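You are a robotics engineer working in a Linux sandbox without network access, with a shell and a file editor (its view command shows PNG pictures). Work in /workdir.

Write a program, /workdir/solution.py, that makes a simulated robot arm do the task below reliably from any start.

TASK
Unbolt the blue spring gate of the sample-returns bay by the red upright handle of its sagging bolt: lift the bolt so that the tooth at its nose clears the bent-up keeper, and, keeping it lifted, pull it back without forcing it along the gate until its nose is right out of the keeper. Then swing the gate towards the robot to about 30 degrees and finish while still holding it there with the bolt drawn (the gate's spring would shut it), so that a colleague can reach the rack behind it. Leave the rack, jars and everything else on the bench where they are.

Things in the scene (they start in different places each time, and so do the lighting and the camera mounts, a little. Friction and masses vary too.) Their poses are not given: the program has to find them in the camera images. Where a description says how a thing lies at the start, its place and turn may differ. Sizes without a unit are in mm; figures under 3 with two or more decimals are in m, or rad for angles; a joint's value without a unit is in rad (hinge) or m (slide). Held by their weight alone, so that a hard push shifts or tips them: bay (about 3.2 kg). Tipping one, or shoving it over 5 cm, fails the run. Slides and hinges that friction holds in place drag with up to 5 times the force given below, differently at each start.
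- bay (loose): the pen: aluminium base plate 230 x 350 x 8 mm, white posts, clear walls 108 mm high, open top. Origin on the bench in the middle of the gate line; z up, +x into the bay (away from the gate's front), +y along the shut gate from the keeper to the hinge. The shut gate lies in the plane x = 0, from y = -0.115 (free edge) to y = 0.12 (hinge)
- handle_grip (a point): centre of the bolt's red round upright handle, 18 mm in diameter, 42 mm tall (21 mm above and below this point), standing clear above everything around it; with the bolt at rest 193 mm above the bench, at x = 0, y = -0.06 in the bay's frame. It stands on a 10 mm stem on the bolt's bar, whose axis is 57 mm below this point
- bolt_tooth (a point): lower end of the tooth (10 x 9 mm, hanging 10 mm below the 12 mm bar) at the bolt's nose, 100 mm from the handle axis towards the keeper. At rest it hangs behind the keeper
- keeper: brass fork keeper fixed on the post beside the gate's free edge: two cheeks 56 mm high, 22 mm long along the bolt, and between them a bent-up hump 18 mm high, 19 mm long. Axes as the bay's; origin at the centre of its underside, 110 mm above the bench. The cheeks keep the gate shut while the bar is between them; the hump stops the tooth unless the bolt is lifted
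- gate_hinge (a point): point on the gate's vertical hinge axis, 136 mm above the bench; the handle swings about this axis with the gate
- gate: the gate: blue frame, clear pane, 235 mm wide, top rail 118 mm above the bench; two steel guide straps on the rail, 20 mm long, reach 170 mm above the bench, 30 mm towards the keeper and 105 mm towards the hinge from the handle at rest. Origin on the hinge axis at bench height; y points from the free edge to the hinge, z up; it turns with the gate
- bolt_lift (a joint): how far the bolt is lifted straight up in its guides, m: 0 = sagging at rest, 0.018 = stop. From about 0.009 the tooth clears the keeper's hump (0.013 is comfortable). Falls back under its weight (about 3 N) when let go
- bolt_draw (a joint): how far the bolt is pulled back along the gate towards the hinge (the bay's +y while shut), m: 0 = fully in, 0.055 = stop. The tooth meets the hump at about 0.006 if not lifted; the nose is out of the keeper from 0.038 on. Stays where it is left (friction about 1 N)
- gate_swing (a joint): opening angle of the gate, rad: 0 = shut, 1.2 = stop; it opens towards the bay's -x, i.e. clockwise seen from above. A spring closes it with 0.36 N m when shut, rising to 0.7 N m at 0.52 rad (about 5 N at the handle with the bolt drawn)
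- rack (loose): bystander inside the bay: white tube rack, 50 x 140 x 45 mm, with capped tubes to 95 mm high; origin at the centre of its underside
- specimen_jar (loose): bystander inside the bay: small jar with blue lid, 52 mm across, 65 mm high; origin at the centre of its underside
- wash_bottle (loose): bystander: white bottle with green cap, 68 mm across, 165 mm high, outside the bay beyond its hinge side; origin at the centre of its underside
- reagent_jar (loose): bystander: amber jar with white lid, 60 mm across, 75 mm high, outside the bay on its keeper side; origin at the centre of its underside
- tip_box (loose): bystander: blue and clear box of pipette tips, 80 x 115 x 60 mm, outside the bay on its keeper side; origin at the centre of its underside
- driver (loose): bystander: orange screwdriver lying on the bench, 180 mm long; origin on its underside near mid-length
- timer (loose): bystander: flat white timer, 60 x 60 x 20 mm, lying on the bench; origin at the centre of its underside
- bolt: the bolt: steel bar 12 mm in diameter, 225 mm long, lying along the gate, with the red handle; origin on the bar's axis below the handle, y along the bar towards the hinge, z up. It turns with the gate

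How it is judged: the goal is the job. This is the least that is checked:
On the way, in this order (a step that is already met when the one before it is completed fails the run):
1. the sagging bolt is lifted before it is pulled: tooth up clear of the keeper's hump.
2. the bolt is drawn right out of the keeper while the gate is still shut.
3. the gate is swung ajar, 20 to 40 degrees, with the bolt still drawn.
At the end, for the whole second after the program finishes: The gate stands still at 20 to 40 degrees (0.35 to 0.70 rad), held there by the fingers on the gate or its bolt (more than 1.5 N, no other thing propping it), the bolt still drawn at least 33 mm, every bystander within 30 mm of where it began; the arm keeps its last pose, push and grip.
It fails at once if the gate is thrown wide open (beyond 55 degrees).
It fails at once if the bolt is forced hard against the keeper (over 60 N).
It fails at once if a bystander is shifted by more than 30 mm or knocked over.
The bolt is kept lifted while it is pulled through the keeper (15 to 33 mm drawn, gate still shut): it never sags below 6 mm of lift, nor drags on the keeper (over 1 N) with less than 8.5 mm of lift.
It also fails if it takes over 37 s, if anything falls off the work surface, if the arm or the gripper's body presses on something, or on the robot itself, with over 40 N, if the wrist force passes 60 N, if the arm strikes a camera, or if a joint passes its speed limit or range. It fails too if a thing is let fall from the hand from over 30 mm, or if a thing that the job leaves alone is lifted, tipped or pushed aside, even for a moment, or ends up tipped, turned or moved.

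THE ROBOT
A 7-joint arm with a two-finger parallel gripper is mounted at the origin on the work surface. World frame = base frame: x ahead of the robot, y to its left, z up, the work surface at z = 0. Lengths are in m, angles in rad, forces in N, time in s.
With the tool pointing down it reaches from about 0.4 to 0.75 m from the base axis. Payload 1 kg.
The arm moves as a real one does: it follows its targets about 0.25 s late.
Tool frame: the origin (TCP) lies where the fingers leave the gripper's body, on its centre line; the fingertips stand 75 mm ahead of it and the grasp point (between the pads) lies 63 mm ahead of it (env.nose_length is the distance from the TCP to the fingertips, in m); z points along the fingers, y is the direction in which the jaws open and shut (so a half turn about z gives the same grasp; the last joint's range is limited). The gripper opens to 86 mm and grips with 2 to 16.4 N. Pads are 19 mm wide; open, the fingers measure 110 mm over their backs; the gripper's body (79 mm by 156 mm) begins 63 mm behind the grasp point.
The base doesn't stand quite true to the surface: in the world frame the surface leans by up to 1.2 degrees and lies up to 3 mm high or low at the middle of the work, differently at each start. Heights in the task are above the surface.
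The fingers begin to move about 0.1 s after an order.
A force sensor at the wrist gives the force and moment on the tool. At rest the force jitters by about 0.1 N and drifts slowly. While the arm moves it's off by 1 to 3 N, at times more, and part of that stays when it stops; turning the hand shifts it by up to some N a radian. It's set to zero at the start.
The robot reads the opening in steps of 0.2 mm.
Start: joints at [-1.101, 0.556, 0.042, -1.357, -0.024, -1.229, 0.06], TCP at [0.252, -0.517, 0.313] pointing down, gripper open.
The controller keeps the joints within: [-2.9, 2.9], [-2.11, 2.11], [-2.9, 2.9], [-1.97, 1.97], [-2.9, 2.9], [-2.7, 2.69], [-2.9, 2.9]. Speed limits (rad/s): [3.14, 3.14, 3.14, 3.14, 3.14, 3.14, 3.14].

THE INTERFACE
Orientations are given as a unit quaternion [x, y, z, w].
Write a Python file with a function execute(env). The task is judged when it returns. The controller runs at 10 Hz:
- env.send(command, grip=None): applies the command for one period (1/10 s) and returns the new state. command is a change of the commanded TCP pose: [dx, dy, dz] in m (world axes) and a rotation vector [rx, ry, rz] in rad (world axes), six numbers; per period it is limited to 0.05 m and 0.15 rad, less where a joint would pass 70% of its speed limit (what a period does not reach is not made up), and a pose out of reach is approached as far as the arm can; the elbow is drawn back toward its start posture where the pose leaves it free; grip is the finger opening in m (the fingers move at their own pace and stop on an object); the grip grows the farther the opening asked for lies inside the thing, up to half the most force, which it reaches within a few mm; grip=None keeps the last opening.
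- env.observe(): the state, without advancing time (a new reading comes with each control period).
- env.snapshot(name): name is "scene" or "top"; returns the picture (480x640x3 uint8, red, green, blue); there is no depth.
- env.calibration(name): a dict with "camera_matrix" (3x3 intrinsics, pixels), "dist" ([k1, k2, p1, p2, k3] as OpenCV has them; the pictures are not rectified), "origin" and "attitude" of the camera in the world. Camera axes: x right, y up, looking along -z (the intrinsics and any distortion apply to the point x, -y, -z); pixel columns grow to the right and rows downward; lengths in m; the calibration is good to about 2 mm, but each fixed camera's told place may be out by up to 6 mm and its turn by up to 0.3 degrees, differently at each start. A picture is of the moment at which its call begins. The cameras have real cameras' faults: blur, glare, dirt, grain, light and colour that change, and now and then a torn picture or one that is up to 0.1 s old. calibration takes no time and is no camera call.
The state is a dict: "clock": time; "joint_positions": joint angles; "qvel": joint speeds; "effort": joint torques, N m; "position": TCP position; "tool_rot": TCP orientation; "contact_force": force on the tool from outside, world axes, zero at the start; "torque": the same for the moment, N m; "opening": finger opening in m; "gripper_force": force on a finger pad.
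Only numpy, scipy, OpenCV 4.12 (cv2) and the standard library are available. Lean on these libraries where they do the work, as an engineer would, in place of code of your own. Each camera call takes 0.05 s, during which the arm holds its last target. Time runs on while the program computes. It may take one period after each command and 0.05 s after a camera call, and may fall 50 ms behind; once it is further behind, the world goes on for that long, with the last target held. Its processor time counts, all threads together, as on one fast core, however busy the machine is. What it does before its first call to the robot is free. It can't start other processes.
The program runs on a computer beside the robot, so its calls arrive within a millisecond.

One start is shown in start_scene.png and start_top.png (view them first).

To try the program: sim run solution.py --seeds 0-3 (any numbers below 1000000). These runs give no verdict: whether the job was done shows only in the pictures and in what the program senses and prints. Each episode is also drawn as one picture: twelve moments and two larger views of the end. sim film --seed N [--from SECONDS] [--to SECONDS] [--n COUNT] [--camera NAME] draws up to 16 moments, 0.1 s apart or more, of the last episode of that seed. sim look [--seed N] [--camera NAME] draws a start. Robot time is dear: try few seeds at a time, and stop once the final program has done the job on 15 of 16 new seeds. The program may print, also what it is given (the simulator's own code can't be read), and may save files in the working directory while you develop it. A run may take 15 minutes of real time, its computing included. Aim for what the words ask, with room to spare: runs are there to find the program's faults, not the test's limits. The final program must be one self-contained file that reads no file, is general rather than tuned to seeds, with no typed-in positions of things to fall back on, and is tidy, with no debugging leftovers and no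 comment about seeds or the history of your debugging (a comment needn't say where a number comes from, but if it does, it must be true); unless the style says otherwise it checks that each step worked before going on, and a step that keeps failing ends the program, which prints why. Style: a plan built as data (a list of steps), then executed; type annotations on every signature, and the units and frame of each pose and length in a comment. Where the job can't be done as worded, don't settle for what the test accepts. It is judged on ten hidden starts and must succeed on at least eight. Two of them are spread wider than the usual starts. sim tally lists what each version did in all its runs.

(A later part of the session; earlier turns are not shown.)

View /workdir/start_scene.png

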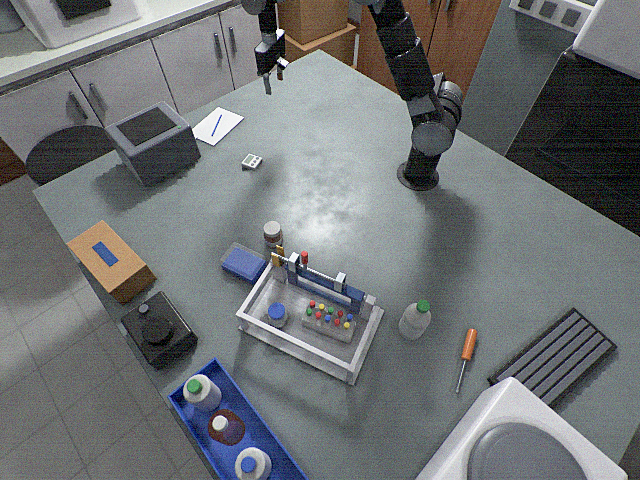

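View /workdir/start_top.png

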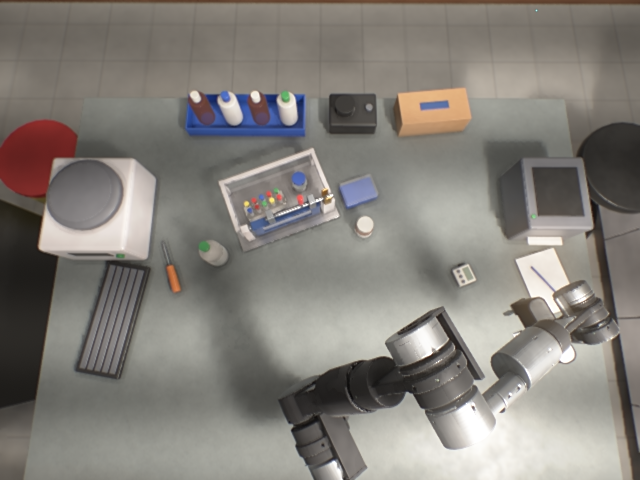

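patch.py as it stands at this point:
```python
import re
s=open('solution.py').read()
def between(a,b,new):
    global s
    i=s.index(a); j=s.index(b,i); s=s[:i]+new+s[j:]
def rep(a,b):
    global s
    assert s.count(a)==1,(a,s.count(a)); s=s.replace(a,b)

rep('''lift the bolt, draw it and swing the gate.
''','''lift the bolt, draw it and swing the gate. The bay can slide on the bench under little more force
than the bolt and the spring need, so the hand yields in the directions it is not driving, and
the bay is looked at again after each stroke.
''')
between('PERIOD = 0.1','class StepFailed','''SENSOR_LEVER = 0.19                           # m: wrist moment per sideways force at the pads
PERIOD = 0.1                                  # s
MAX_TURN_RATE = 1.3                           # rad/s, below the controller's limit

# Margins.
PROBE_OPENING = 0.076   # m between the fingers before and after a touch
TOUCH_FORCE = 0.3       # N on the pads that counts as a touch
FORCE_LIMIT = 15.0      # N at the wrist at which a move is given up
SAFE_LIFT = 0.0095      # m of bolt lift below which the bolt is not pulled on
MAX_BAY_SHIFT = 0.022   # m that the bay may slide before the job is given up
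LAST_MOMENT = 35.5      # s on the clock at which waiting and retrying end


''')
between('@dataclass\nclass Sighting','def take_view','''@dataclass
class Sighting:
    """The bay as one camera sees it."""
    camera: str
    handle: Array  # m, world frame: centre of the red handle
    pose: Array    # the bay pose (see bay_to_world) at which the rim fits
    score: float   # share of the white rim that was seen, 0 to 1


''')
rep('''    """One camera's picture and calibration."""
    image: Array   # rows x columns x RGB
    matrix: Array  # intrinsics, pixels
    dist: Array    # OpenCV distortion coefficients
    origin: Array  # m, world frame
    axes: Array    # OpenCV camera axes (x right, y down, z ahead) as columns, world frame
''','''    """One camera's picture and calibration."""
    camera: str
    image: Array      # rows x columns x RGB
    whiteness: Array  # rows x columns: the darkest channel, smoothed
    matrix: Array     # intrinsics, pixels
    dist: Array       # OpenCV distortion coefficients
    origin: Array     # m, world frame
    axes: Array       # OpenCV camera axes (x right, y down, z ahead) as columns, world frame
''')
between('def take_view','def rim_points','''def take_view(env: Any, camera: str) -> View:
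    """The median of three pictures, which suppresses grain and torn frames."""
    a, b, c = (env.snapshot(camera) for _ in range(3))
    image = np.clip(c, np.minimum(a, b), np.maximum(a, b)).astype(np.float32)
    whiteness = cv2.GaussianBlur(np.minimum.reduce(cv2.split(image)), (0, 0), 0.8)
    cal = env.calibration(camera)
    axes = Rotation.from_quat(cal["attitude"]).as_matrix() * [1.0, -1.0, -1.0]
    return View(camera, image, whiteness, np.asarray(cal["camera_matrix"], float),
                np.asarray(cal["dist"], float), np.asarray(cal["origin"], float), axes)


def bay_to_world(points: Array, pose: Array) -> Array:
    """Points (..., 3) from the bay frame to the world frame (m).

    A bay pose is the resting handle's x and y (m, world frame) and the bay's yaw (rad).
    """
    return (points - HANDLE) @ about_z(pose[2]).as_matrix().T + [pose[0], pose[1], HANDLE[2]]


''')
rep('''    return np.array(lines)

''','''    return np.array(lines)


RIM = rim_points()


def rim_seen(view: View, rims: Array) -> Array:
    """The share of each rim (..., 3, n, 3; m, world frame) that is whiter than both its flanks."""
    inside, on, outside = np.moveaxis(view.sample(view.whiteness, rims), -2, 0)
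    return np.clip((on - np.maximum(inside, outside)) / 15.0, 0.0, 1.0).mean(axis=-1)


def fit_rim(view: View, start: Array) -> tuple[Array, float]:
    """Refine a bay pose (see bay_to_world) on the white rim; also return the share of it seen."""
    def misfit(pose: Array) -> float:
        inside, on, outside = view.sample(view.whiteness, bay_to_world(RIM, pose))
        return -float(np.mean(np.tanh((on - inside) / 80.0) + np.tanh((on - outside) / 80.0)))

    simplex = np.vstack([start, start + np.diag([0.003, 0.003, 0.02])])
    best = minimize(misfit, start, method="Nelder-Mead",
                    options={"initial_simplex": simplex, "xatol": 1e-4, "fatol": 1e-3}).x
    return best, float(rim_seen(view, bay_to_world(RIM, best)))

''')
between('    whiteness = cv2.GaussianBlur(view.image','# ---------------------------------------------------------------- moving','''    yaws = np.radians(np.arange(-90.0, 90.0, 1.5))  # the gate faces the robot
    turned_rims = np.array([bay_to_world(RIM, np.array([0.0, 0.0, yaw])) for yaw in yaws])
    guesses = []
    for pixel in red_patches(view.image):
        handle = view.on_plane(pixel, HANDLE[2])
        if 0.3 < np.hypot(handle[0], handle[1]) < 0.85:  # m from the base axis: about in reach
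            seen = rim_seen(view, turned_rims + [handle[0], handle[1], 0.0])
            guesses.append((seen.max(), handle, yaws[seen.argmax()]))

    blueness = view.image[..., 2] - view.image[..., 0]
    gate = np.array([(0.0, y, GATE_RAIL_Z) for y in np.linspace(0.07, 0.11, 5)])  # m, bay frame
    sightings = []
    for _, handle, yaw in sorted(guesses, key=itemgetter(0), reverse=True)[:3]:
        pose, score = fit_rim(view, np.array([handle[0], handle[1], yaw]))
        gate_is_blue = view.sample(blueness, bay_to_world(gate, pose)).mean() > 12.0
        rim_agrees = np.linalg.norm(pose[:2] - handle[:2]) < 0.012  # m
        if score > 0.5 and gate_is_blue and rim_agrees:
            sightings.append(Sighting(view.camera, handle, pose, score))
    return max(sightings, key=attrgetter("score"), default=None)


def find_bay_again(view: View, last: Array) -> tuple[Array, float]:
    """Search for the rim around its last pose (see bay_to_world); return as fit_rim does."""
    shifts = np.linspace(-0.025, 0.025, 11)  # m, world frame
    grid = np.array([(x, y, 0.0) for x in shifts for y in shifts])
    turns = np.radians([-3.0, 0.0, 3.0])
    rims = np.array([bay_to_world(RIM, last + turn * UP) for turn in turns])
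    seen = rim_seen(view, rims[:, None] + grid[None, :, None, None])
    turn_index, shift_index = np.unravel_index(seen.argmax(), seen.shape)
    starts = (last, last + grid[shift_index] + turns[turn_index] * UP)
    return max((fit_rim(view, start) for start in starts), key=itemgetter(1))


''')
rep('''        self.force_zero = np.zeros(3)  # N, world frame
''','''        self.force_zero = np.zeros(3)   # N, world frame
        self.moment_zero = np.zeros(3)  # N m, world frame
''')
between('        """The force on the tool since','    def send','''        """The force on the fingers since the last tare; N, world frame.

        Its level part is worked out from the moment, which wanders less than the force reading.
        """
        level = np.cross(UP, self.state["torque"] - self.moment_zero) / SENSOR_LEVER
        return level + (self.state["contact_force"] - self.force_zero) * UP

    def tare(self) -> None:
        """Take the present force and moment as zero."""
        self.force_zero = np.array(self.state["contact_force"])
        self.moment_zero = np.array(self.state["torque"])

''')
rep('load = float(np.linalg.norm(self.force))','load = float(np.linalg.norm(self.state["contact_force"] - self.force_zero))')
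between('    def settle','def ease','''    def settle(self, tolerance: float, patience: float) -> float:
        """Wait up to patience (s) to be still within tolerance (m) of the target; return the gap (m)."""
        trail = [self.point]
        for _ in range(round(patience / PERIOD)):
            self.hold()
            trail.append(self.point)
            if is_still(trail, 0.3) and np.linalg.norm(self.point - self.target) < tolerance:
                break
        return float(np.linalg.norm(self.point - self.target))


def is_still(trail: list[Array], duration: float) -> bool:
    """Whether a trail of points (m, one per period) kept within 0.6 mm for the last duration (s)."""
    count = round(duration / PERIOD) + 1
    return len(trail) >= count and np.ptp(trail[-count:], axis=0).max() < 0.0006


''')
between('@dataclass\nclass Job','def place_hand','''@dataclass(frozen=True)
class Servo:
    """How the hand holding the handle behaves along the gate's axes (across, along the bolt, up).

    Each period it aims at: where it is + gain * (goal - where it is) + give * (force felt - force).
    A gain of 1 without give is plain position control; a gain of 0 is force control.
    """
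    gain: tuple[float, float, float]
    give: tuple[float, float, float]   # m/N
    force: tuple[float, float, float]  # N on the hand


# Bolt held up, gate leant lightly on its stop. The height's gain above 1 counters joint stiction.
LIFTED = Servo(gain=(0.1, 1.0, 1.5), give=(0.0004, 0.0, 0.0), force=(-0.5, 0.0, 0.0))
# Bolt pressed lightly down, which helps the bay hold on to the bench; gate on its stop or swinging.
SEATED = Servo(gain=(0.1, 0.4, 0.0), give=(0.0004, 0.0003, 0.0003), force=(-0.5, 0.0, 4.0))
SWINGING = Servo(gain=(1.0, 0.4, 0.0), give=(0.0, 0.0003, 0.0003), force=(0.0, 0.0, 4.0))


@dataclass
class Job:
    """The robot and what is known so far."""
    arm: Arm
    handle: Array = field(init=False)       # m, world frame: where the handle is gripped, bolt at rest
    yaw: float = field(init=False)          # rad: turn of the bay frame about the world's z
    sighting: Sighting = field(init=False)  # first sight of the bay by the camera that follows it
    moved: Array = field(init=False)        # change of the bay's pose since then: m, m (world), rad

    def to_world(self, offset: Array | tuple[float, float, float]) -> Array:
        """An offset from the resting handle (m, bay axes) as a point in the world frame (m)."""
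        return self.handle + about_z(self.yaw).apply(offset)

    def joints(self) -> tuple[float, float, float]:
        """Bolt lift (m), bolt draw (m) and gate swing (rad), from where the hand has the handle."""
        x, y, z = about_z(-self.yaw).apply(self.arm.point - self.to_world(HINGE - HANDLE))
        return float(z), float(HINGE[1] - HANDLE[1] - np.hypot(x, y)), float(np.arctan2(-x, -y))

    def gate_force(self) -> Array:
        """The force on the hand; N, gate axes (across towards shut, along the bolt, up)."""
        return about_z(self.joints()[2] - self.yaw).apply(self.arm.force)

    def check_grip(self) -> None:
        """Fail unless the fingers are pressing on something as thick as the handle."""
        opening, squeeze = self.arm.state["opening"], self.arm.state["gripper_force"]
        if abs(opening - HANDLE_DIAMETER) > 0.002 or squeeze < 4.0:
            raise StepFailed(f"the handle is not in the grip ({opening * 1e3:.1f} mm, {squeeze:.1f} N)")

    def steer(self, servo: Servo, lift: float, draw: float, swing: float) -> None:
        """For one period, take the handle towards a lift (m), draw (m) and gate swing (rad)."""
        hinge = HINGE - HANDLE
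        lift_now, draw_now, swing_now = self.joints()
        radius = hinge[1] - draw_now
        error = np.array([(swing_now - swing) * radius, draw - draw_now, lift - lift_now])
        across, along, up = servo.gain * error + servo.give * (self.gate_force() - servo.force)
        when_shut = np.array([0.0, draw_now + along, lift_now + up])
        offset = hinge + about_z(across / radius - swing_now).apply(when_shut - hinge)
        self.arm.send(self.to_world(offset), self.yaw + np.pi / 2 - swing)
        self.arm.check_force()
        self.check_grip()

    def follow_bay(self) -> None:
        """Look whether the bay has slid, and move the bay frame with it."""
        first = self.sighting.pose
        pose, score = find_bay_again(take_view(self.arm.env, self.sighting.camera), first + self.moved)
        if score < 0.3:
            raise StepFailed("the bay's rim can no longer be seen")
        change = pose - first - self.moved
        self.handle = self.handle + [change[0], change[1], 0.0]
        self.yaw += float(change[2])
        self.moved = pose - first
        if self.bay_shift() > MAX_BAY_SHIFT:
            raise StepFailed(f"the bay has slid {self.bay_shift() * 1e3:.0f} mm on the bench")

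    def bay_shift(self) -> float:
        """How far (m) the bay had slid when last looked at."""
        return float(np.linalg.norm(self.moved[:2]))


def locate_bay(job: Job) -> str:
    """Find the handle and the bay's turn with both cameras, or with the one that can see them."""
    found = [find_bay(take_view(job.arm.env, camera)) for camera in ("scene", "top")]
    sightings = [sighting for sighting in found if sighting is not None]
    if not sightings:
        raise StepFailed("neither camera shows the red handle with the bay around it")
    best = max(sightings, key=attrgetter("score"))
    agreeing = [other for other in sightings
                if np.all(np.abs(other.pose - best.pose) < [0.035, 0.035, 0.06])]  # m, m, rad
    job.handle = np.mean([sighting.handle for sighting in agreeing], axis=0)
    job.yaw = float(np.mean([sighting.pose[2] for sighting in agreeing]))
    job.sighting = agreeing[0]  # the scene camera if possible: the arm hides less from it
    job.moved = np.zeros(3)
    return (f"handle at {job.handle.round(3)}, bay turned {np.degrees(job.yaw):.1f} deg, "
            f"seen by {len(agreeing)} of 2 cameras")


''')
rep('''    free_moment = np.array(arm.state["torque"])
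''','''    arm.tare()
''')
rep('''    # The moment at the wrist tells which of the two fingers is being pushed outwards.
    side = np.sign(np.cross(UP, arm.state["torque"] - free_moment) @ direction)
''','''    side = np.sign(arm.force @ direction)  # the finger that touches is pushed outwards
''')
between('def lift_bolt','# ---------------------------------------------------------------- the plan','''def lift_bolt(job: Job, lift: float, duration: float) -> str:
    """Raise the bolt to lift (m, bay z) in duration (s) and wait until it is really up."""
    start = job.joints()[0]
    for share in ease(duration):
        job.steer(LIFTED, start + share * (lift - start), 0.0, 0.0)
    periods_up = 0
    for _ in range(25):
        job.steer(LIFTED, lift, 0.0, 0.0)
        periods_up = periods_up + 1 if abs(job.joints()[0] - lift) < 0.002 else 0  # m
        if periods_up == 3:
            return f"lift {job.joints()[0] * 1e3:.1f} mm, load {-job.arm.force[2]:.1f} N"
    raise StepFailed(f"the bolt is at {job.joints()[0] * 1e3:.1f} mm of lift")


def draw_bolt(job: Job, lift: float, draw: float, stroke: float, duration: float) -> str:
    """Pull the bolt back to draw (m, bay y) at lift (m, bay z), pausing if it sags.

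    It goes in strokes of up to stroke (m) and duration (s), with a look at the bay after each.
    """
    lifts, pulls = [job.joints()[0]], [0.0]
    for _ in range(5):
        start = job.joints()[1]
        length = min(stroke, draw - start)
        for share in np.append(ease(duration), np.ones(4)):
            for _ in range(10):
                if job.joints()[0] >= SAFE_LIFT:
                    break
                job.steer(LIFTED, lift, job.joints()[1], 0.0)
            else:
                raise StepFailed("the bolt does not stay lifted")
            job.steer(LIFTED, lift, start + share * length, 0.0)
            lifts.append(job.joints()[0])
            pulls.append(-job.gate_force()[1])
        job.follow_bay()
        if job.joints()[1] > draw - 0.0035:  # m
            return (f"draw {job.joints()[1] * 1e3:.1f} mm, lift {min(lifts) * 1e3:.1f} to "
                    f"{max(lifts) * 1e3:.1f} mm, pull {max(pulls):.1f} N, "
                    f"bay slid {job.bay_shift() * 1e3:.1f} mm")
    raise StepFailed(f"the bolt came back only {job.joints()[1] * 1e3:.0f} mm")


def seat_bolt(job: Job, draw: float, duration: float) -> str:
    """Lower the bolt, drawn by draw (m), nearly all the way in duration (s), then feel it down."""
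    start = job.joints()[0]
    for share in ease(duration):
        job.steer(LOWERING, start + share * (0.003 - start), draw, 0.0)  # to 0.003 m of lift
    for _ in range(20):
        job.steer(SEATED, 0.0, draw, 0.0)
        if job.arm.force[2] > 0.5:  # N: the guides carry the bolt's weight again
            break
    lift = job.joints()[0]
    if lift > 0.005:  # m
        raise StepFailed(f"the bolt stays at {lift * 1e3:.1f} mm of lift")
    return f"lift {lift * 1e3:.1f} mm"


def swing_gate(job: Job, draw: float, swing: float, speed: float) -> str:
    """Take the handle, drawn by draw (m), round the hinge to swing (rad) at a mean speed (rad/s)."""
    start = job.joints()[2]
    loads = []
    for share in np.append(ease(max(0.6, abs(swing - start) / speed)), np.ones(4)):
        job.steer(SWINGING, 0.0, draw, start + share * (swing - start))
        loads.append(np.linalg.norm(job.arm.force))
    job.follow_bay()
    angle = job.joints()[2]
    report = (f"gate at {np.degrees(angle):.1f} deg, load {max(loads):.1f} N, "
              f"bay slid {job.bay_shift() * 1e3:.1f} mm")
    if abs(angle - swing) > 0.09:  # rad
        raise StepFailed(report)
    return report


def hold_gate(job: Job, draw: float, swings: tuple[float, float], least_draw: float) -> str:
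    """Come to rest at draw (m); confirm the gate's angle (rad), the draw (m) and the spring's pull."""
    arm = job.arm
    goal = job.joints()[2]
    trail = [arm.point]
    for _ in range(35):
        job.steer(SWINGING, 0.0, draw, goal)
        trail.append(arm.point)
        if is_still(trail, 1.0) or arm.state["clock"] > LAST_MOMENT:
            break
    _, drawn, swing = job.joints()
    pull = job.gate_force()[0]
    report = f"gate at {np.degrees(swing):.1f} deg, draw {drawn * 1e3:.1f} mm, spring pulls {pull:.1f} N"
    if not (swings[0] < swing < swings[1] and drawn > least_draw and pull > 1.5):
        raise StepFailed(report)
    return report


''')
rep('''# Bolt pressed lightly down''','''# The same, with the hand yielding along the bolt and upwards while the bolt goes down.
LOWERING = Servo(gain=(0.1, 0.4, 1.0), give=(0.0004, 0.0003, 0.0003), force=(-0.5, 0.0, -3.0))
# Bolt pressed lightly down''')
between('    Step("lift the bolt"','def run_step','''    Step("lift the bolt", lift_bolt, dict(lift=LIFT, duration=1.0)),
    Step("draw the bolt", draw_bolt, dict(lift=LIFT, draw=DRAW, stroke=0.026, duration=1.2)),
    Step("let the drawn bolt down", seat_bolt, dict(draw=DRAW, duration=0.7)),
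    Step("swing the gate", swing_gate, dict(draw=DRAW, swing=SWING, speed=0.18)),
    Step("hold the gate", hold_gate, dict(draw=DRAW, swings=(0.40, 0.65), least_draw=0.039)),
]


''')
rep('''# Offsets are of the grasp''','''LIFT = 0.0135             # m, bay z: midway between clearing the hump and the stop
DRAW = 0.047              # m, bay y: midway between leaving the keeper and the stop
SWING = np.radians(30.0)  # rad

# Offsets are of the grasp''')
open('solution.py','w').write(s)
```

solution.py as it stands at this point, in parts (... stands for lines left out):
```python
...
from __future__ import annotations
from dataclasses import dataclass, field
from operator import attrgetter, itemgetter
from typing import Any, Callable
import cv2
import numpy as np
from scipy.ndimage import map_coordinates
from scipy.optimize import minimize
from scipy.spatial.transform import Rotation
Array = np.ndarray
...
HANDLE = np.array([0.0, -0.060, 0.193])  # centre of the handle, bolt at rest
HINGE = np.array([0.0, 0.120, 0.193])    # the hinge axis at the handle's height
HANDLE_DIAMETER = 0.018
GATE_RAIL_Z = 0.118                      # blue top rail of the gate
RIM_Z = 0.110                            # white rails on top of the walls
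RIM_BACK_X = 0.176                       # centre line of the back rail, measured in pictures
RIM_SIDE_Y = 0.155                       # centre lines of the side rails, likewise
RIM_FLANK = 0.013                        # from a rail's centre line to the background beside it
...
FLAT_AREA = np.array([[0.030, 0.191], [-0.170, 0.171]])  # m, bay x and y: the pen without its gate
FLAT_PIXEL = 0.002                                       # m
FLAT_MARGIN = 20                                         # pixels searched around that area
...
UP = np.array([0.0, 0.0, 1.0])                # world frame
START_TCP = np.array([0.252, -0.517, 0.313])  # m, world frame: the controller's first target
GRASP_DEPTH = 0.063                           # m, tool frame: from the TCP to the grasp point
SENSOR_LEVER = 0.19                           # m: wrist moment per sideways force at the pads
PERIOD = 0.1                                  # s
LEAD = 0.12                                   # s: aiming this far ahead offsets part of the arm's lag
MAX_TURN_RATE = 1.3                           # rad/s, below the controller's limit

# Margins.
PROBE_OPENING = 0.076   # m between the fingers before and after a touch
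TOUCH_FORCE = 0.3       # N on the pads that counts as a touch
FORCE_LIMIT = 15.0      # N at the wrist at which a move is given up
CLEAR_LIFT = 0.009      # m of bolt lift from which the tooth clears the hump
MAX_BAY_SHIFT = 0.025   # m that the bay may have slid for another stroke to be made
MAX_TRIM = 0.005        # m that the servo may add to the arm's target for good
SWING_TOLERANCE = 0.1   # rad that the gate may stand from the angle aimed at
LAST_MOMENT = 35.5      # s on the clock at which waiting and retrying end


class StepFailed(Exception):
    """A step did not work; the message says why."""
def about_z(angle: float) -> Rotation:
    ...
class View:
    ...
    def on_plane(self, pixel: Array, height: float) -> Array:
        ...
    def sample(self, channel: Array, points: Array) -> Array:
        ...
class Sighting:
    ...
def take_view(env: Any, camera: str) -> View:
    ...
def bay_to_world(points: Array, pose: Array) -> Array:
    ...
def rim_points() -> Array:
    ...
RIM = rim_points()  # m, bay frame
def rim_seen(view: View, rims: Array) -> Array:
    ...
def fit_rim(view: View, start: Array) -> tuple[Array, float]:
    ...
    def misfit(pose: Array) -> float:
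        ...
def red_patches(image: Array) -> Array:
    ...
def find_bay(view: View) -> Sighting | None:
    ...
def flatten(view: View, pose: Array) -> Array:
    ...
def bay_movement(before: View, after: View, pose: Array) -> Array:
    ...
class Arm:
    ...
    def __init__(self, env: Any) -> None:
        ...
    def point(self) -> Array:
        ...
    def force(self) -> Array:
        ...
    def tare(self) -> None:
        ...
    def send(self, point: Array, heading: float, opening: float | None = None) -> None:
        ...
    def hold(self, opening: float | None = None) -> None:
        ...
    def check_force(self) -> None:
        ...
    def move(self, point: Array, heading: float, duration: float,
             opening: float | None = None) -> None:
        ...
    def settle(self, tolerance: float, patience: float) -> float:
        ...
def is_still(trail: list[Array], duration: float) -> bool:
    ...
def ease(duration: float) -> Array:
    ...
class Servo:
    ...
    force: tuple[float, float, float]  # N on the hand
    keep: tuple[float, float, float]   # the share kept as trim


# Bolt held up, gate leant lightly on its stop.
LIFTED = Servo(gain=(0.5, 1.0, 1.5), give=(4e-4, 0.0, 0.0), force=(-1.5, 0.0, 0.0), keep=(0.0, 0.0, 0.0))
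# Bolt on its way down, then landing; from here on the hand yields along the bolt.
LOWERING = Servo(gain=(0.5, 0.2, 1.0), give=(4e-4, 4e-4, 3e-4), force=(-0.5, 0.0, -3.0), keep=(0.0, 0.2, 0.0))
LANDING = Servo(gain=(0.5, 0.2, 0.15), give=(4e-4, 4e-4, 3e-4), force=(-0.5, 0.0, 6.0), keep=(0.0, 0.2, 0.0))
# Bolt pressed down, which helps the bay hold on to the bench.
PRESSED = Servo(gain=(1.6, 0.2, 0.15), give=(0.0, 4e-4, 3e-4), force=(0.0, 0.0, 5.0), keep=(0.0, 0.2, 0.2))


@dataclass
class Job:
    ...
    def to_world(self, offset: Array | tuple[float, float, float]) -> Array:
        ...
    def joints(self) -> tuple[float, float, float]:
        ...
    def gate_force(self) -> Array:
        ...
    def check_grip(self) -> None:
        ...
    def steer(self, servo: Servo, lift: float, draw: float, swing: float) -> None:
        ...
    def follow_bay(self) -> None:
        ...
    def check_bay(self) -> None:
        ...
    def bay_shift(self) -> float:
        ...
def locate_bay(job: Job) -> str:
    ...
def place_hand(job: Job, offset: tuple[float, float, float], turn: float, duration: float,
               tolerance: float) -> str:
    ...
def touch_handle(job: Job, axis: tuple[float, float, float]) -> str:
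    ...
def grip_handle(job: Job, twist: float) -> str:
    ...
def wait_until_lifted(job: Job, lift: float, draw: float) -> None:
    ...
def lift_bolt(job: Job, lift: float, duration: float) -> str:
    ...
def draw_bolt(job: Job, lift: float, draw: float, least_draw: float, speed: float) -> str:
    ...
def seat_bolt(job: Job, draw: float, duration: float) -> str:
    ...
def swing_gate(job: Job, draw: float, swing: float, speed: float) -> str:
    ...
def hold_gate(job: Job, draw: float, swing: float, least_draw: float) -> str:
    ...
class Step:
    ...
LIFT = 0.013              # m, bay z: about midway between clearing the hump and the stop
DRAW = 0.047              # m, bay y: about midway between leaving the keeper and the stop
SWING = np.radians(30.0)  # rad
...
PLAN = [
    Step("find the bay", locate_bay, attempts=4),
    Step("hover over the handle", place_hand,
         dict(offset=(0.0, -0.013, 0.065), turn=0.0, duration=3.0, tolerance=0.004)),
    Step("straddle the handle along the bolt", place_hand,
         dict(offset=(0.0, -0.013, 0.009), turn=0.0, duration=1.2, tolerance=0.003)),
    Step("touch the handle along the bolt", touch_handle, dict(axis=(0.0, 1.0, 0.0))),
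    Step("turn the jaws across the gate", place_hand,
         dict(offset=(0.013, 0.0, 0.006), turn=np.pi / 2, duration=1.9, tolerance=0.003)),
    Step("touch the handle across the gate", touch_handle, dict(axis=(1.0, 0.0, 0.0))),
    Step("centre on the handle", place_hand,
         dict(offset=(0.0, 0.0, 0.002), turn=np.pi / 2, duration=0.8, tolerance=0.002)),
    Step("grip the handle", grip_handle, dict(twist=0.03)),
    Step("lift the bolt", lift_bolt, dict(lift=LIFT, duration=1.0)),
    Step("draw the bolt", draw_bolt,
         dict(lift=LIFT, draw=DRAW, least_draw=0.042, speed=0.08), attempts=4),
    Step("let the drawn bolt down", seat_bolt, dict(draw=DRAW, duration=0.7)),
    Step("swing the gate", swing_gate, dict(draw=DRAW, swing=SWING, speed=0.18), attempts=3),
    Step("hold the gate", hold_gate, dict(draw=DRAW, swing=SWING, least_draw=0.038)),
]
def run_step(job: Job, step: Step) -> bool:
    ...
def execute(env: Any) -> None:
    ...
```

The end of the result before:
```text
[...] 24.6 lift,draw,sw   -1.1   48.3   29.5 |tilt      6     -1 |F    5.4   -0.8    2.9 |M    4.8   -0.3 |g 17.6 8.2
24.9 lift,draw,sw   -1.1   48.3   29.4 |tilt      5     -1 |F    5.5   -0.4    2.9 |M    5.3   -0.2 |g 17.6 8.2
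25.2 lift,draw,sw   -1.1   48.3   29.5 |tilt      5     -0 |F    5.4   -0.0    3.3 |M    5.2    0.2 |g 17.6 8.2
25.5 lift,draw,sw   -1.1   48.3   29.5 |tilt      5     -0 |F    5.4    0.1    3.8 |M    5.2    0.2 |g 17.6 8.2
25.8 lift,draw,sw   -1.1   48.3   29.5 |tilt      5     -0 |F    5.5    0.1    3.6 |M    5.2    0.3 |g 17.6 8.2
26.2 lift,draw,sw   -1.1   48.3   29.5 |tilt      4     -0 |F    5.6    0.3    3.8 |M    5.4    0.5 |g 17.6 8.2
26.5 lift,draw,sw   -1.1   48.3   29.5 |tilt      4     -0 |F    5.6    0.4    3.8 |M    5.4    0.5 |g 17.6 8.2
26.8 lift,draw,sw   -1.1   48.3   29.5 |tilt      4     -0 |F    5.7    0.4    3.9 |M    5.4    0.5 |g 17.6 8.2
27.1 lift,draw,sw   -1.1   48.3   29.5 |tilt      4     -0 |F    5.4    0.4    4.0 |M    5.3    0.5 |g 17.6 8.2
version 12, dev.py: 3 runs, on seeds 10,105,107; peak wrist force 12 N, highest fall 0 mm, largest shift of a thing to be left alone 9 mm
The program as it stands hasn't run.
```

```bash
cd /workdir; python3 - <<'E'
exec(open('patch.py').read().split("rep('''lift the bolt")[0])
s=s.replace("keep=(0.0, 0.2, 0.0))","keep=(0.0, 0.1, 0.0))")
s=re.sub(r'(?m)^(\w+) = Servo\((gain=\([^)]*\), give=\([^)]*\),) (force=.*)$',lambda m:f"{m[1]} = Servo({m[2]}\n{' '*(len(m[1])+9)}{m[3]}",s)
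rep("# m that the servo may add to the arm's target for good","# m: the largest lasting trim of the arm's target (see Servo)")
open('solution.py','w').write(s)
E
sed -n '/^class Servo/,/^class Job/p' solution.py; F="-e hover -e straddle -e turn.the -e centre -e grip.the -e printed -e drawn,.pic -e touch.the -e let.the -e lift.the"; sim run solution.py --seeds 200-207 > r1.txt; grep -v $F r1.txt; grep -c failed r1.txt; sim tally | tail -1
```

```text
class Servo:
    """How the hand holding the handle behaves along the gate's axes (across, along the bolt, up).

    Each period it aims at where it is, plus a step of gain * (goal - where it is) + give * (force
    felt - force wanted). A gain of 1 without give is plain position control, a gain near 0 is force
    control, and a gain above 1 works against the joints' stiction. A share of each step is kept as
    a lasting trim, because the loaded arm comes to rest some millimetres off its target.
    """
    gain: tuple[float, float, float]
    give: tuple[float, float, float]   # m/N
    force: tuple[float, float, float]  # N on the hand
    keep: tuple[float, float, float]   # the share kept as trim


# Bolt held up, gate leant lightly on its stop.
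LIFTED = Servo(gain=(0.5, 1.0, 1.5), give=(4e-4, 0.0, 0.0),
               force=(-1.5, 0.0, 0.0), keep=(0.0, 0.0, 0.0))
# Bolt on its way down, then landing; from here on the hand yields along the bolt.
LOWERING = Servo(gain=(0.5, 0.2, 1.0), give=(4e-4, 4e-4, 3e-4),
                 force=(-0.5, 0.0, -3.0), keep=(0.0, 0.1, 0.0))
LANDING = Servo(gain=(0.5, 0.2, 0.15), give=(4e-4, 4e-4, 3e-4),
                force=(-0.5, 0.0, 6.0), keep=(0.0, 0.1, 0.0))
# Bolt pressed down, which helps the bay hold on to the bench.
PRESSED = Servo(gain=(1.6, 0.2, 0.15), give=(0.0, 4e-4, 3e-4),
                force=(0.0, 0.0, 5.0), keep=(0.0, 0.2, 0.2))


@dataclass
class Job:
seed 200: ran (27.53 s, 0.08 s of it while the program computed)
  peaks (forces smoothed over 0.04 s; joint_speed as a share of its limit): {'wrist_N': 11.01, 'joint_speed': 0.34}
     0.0 s  find the bay: handle at [ 0.582 -0.031  0.193], bay turned 4.1 deg, seen by 2 of 2 cameras
    19.2 s  draw the bolt: draw 47.5 mm, lift 13.4 to 13.8 mm, pull 5.0 N, bay slid 0.0 mm
    24.4 s  swing the gate: gate at 29.9 deg, load 11.0 N, bay slid 0.1 mm
    26.1 s  hold the gate: gate at 30.0 deg, draw 48.1 mm, spring pulls 5.3 N, bay slid 0.1 mm
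    Done: holding the gate ajar with the bolt drawn.
seed 201: ran (27.54 s, 0.09 s of it while the program computed)
  peaks (forces smoothed over 0.04 s; joint_speed as a share of its limit): {'wrist_N': 11.41, 'joint_speed': 0.35}
     0.0 s  find the bay: handle at [ 0.581 -0.019  0.193], bay turned -6.0 deg, seen by 2 of 2 cameras
    19.1 s  draw the bolt: draw 45.5 mm, lift 13.0 to 16.3 mm, pull 5.3 N, bay slid 0.5 mm
    24.4 s  swing the gate: gate at 29.9 deg, load 10.7 N, bay slid 0.2 mm
    26.1 s  hold the gate: gate at 30.1 deg, draw 48.5 mm, spring pulls 5.5 N, bay slid 0.1 mm
    Done: holding the gate ajar with the bolt drawn.
seed 202: ran (27.89 s, 0.14 s of it while the program computed)
  peaks (forces smoothed over 0.04 s; joint_speed as a share of its limit): {'wrist_N': 11.82, 'joint_speed': 0.34}
     0.0 s  find the bay: handle at [ 0.59  -0.095  0.193], bay turned 17.7 deg, seen by 2 of 2 cameras
    19.5 s  draw the bolt: draw 48.1 mm, lift 13.3 to 14.0 mm, pull 4.8 N, bay slid 0.0 mm
    24.8 s  swing the gate: gate at 28.5 deg, load 10.1 N, bay slid 0.2 mm
    26.4 s  hold the gate: gate at 28.5 deg, draw 48.5 mm, spring pulls 3.9 N, bay slid 0.2 mm
    Done: holding the gate ajar with the bolt drawn.
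seed 203: ran (27.73 s, 0.08 s of it while the program computed)
  peaks (forces smoothed over 0.04 s; joint_speed as a share of its limit): {'wrist_N': 10.88, 'joint_speed': 0.34}
     0.0 s  find the bay: handle at [0.582 0.024 0.193], bay turned 21.0 deg, seen by 2 of 2 cameras
    19.3 s  draw the bolt: draw 49.7 mm, lift 13.1 to 13.9 mm, pull 2.0 N, bay slid 0.3 mm
    24.6 s  swing the gate: gate at 30.2 deg, load 10.1 N, bay slid 0.2 mm
    26.3 s  hold the gate: gate at 30.1 deg, draw 47.7 mm, spring pulls 5.5 N, bay slid 0.1 mm
    Done: holding the gate ajar with the bolt drawn.
seed 204: ran (27.43 s, 0.08 s of it while the program computed)
  peaks (forces smoothed over 0.04 s; joint_speed as a share of its limit): {'wrist_N': 10.53, 'joint_speed': 0.34}
     0.0 s  find the bay: handle at [0.515 0.04  0.193], bay turned 4.2 deg, seen by 2 of 2 cameras
    19.2 s  draw the bolt: draw 46.3 mm, lift 13.0 to 15.2 mm, pull 5.7 N, bay slid 0.1 mm
    24.3 s  swing the gate: gate at 29.9 deg, load 10.1 N, bay slid 0.1 mm
    26.0 s  hold the gate: gate at 30.0 deg, draw 46.8 mm, spring pulls 4.8 N, bay slid 0.1 mm
    Done: holding the gate ajar with the bolt drawn.
seed 205: ran (27.74 s, 0.09 s of it while the program computed)
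  peaks (forces smoothed over 0.04 s; joint_speed as a share of its limit): {'wrist_N': 11.12, 'joint_speed': 0.34}
     0.0 s  find the bay: handle at [ 0.556 -0.061  0.193], bay turned -4.6 deg, seen by 2 of 2 cameras
    19.4 s  draw the bolt: draw 48.1 mm, lift 13.8 to 14.0 mm, pull 2.3 N, bay slid 0.2 mm
    24.5 s  swing the gate: gate at 29.6 deg, load 9.4 N, bay slid 0.1 mm
    26.3 s  hold the gate: gate at 30.1 deg, draw 47.1 mm, spring pulls 5.3 N, bay slid 0.1 mm
    Done: holding the gate ajar with the bolt drawn.
seed 206: ran (28.32 s, 0.17 s of it while the program computed)
  peaks (forces smoothed over 0.04 s; joint_speed as a share of its limit): {'wrist_N': 10.5, 'joint_speed': 0.35}
     0.0 s  find the bay: handle at [ 0.506 -0.07   0.193], bay turned -6.5 deg, seen by 2 of 2 cameras
    19.9 s  draw the bolt: draw 49.2 mm, lift 13.7 to 14.0 mm, pull 1.6 N, bay slid 0.4 mm
    25.2 s  swing the gate: gate at 30.2 deg, load 9.4 N, bay slid 0.4 mm
    26.9 s  hold the gate: gate at 29.9 deg, draw 47.5 mm, spring pulls 5.0 N, bay slid 0.4 mm
    Done: holding the gate ajar with the bolt drawn.
seed 207: ran (30.12 s, 0.07 s of it while the program computed)
  peaks (forces smoothed over 0.04 s; joint_speed as a share of its limit): {'wrist_N': 10.78, 'joint_speed': 0.34}
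     0.0 s  find the bay: handle at [ 0.532 -0.074  0.193], bay turned 9.2 deg, seen by 2 of 2 cameras
    20.0 s  draw the bolt: draw 49.1 mm, lift 13.4 to 14.0 mm, pull 4.0 N, bay slid 0.1 mm
    25.2 s  swing the gate: gate at 28.4 deg, load 9.4 N, bay slid 0.0 mm
    28.7 s  hold the gate: gate at 29.1 deg, draw 49.2 mm, spring pulls 4.3 N, bay slid 0.1 mm
    Done: holding the gate ajar with the bolt drawn.
8 run
0
version 13, solution.py as it stands: 8 runs, on seeds 200-207; peak wrist force 12 N, highest fall 0 mm, largest shift of a thing to be left alone 0 mm
```

```bash
cd /workdir; F="-e hover -e straddle -e turn.the -e centre -e grip.the -e printed -e drawn,.pic -e touch.the -e let.the -e lift.the"; sim run solution.py --seeds 208-215 > r2.txt; grep -v $F r2.txt; grep -c failed r2.txt; sim tally | tail -1; grep -h touch.the r1.txt r2.txt | grep -o '[+-][0-9.]* mm' | sort -g | sed -n '1p;$p'
python3 - <<'E'
import re,cv2,numpy as np
ps=re.findall(r'picture: (\S+)',open('/workdir/r1.txt').read()+open('/workdir/r2.txt').read())
t=[cv2.resize(cv2.imread(p)[675+70:675+350,600+150:600+430],None,fx=1.6,fy=1.6,interpolation=cv2.INTER_CUBIC) for p in ps]
for a,p in zip(t,ps): cv2.putText(a,p[-7:-4],(5,25),0,.8,(0,255,255),2)
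cv2.imwrite('/workdir/v.png',np.vstack([np.hstack(t[i:i+4]) for i in range(0,16,4)]))
E
```

View /workdir/v.png

```text
seed 208: ran (27.63 s, 0.08 s of it while the program computed)
  peaks (forces smoothed over 0.04 s; joint_speed as a share of its limit): {'wrist_N': 11.71, 'joint_speed': 0.35}
     0.0 s  find the bay: handle at [0.572 0.077 0.193], bay turned 0.7 deg, seen by 2 of 2 cameras
    19.4 s  draw the bolt: draw 49.6 mm, lift 12.8 to 15.4 mm, pull 3.9 N, bay slid 0.1 mm
    24.5 s  swing the gate: gate at 28.0 deg, load 11.3 N, bay slid 0.1 mm
    26.2 s  hold the gate: gate at 28.1 deg, draw 50.2 mm, spring pulls 3.7 N, bay slid 0.1 mm
    Done: holding the gate ajar with the bolt drawn.
seed 209: ran (27.72 s, 0.07 s of it while the program computed)
  peaks (forces smoothed over 0.04 s; joint_speed as a share of its limit): {'wrist_N': 10.77, 'joint_speed': 0.34}
     0.0 s  find the bay: handle at [ 0.531 -0.001  0.193], bay turned -10.8 deg, seen by 2 of 2 cameras
    19.2 s  draw the bolt: draw 48.7 mm, lift 13.0 to 15.3 mm, pull 4.2 N, bay slid 0.0 mm
    24.5 s  swing the gate: gate at 29.2 deg, load 9.9 N, bay slid 0.1 mm
    26.3 s  hold the gate: gate at 29.6 deg, draw 49.2 mm, spring pulls 5.2 N, bay slid 0.1 mm
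    Done: holding the gate ajar with the bolt drawn.
seed 210: ran (27.54 s, 0.09 s of it while the program computed)
  peaks (forces smoothed over 0.04 s; joint_speed as a share of its limit): {'wrist_N': 11.02, 'joint_speed': 0.34}
     0.0 s  find the bay: handle at [ 0.541 -0.088  0.193], bay turned 20.1 deg, seen by 2 of 2 cameras
    19.1 s  draw the bolt: draw 47.0 mm, lift 13.5 to 14.0 mm, pull 5.0 N, bay slid 0.1 mm
    24.4 s  swing the gate: gate at 29.8 deg, load 10.0 N, bay slid 0.1 mm
    26.1 s  hold the gate: gate at 29.9 deg, draw 47.6 mm, spring pulls 4.7 N, bay slid 0.1 mm
    Done: holding the gate ajar with the bolt drawn.
seed 211: ran (28.23 s, 0.08 s of it while the program computed)
  peaks (forces smoothed over 0.04 s; joint_speed as a share of its limit): {'wrist_N': 11.36, 'joint_speed': 0.34}
     0.0 s  find the bay: handle at [ 0.576 -0.004  0.193], bay turned 11.5 deg, seen by 2 of 2 cameras
    20.0 s  draw the bolt: draw 50.3 mm, lift 13.3 to 13.8 mm, pull 3.1 N, bay slid 0.1 mm
    25.1 s  swing the gate: gate at 28.5 deg, load 10.4 N, bay slid 0.2 mm
    26.8 s  hold the gate: gate at 28.5 deg, draw 50.1 mm, spring pulls 3.8 N, bay slid 0.2 mm
    Done: holding the gate ajar with the bolt drawn.
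seed 212: ran (27.83 s, 0.08 s of it while the program computed)
  peaks (forces smoothed over 0.04 s; joint_speed as a share of its limit): {'wrist_N': 11.47, 'joint_speed': 0.34}
     0.0 s  find the bay: handle at [ 0.59  -0.025  0.193], bay turned 7.1 deg, seen by 2 of 2 cameras
    19.4 s  draw the bolt: draw 50.1 mm, lift 13.2 to 13.9 mm, pull 3.2 N, bay slid 0.0 mm
    24.7 s  swing the gate: gate at 30.1 deg, load 10.5 N, bay slid 0.1 mm
    26.4 s  hold the gate: gate at 30.1 deg, draw 48.6 mm, spring pulls 5.6 N, bay slid 0.1 mm
    Done: holding the gate ajar with the bolt drawn.
seed 213: ran (28.82 s, 0.07 s of it while the program computed)
  peaks (forces smoothed over 0.04 s; joint_speed as a share of its limit): {'wrist_N': 11.75, 'joint_speed': 0.35}
     0.0 s  find the bay: handle at [0.588 0.065 0.193], bay turned 14.1 deg, seen by 2 of 2 cameras
    19.7 s  draw the bolt: draw 49.3 mm, lift 13.2 to 13.9 mm, pull 4.2 N, bay slid 0.1 mm
    25.0 s  swing the gate: gate at 28.4 deg, load 10.3 N, bay slid 0.2 mm
    27.4 s  hold the gate: gate at 29.1 deg, draw 49.4 mm, spring pulls 5.2 N, bay slid 0.1 mm
    Done: holding the gate ajar with the bolt drawn.
seed 214: ran (28.12 s, 0.07 s of it while the program computed)
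  peaks (forces smoothed over 0.04 s; joint_speed as a share of its limit): {'wrist_N': 11.42, 'joint_speed': 0.34}
     0.0 s  find the bay: handle at [ 0.538 -0.102  0.193], bay turned 8.7 deg, seen by 2 of 2 cameras
    19.3 s  draw the bolt: draw 46.1 mm, lift 13.5 to 14.0 mm, pull 5.0 N, bay slid 0.2 mm
    24.4 s  swing the gate: gate at 28.8 deg, load 10.1 N, bay slid 0.1 mm
    26.7 s  hold the gate: gate at 29.2 deg, draw 46.6 mm, spring pulls 4.8 N, bay slid 0.1 mm
    Done: holding the gate ajar with the bolt drawn.
seed 215: ran (28.22 s, 0.07 s of it while the program computed)
  peaks (forces smoothed over 0.04 s; joint_speed as a share of its limit): {'wrist_N': 11.46, 'joint_speed': 0.35}
     0.0 s  find the bay: handle at [ 0.579 -0.109  0.193], bay turned 19.4 deg, seen by 2 of 2 cameras
    19.7 s  draw the bolt: draw 49.1 mm, lift 13.2 to 14.1 mm, pull 4.4 N, bay slid 0.1 mm
    25.0 s  swing the gate: gate at 28.6 deg, load 11.0 N, bay slid 0.2 mm
    26.8 s  hold the gate: gate at 29.3 deg, draw 49.2 mm, spring pulls 4.5 N, bay slid 0.2 mm
    Done: holding the gate ajar with the bolt drawn.
8 run
0
version 13, solution.py as it stands: 16 runs, on seeds 200-215; peak wrist force 12 N, highest fall 0 mm, largest shift of a thing to be left alone 0 mm
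-4.8 mm
+6.7 mm
```

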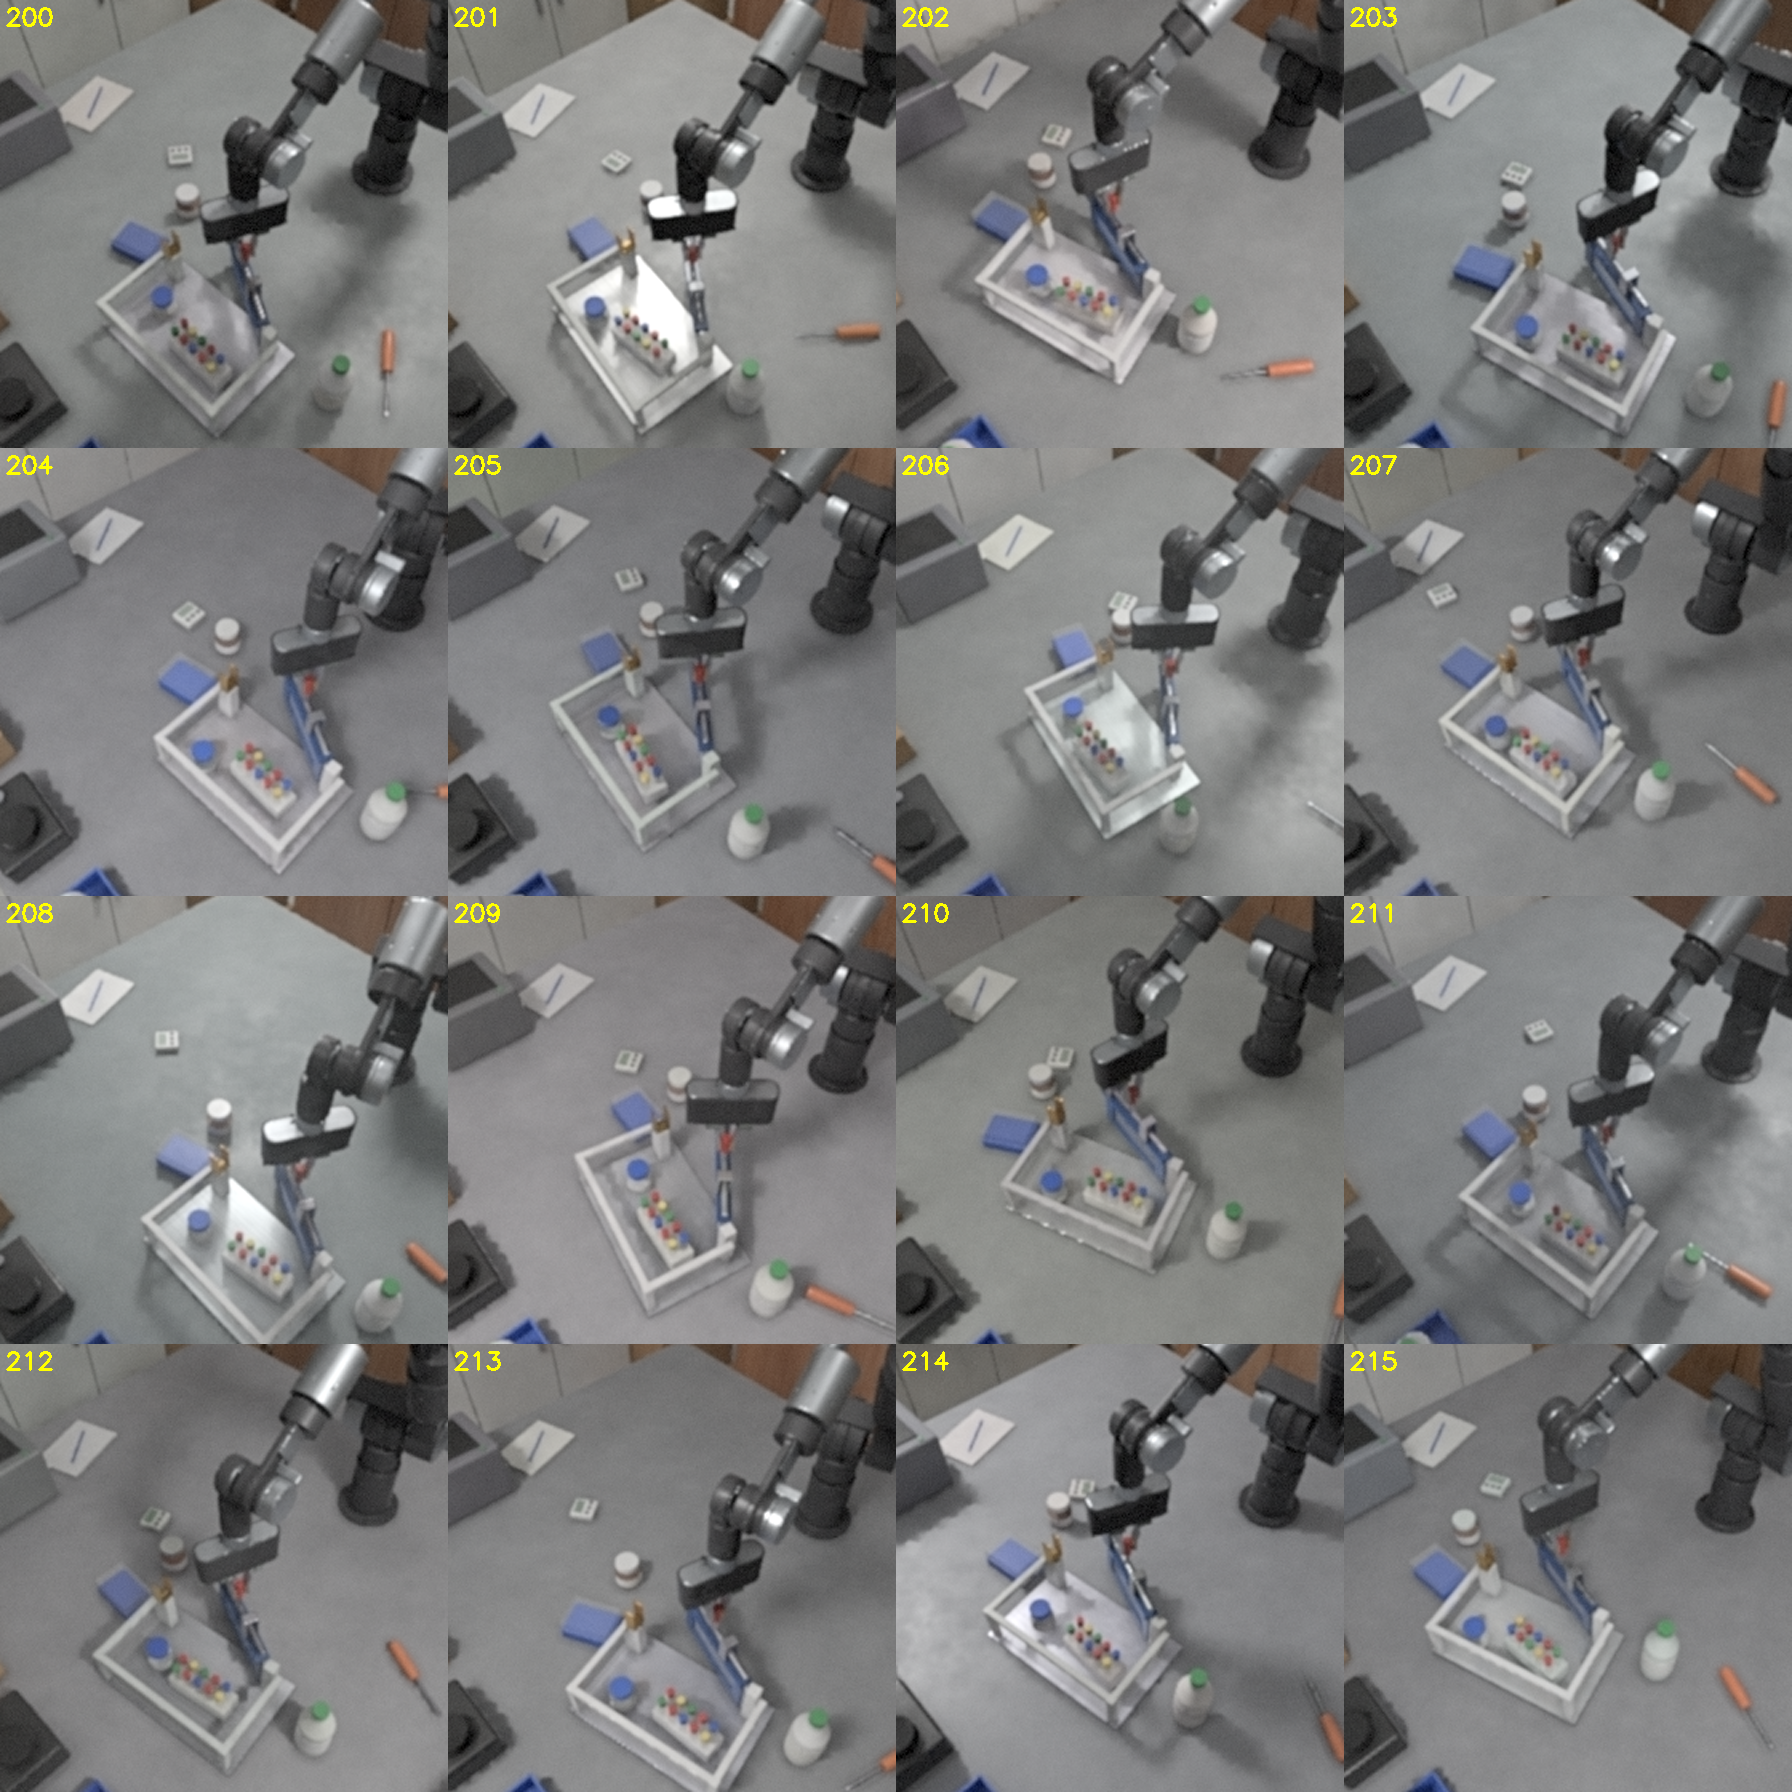

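```bash
cd /workdir; mkdir -p dev; for f in *; do case $f in solution.py|start_scene.png|start_top.png|pics|dev) ;; *) mv "$f" dev/;; esac; done; ls; sim tally | tail -1
```

```text
dev
pics
solution.py
start_scene.png
start_top.png
version 13, solution.py as it stands: 16 runs, on seeds 200-215; peak wrist force 12 N, highest fall 0 mm, largest shift of a thing to be left alone 0 mm
```

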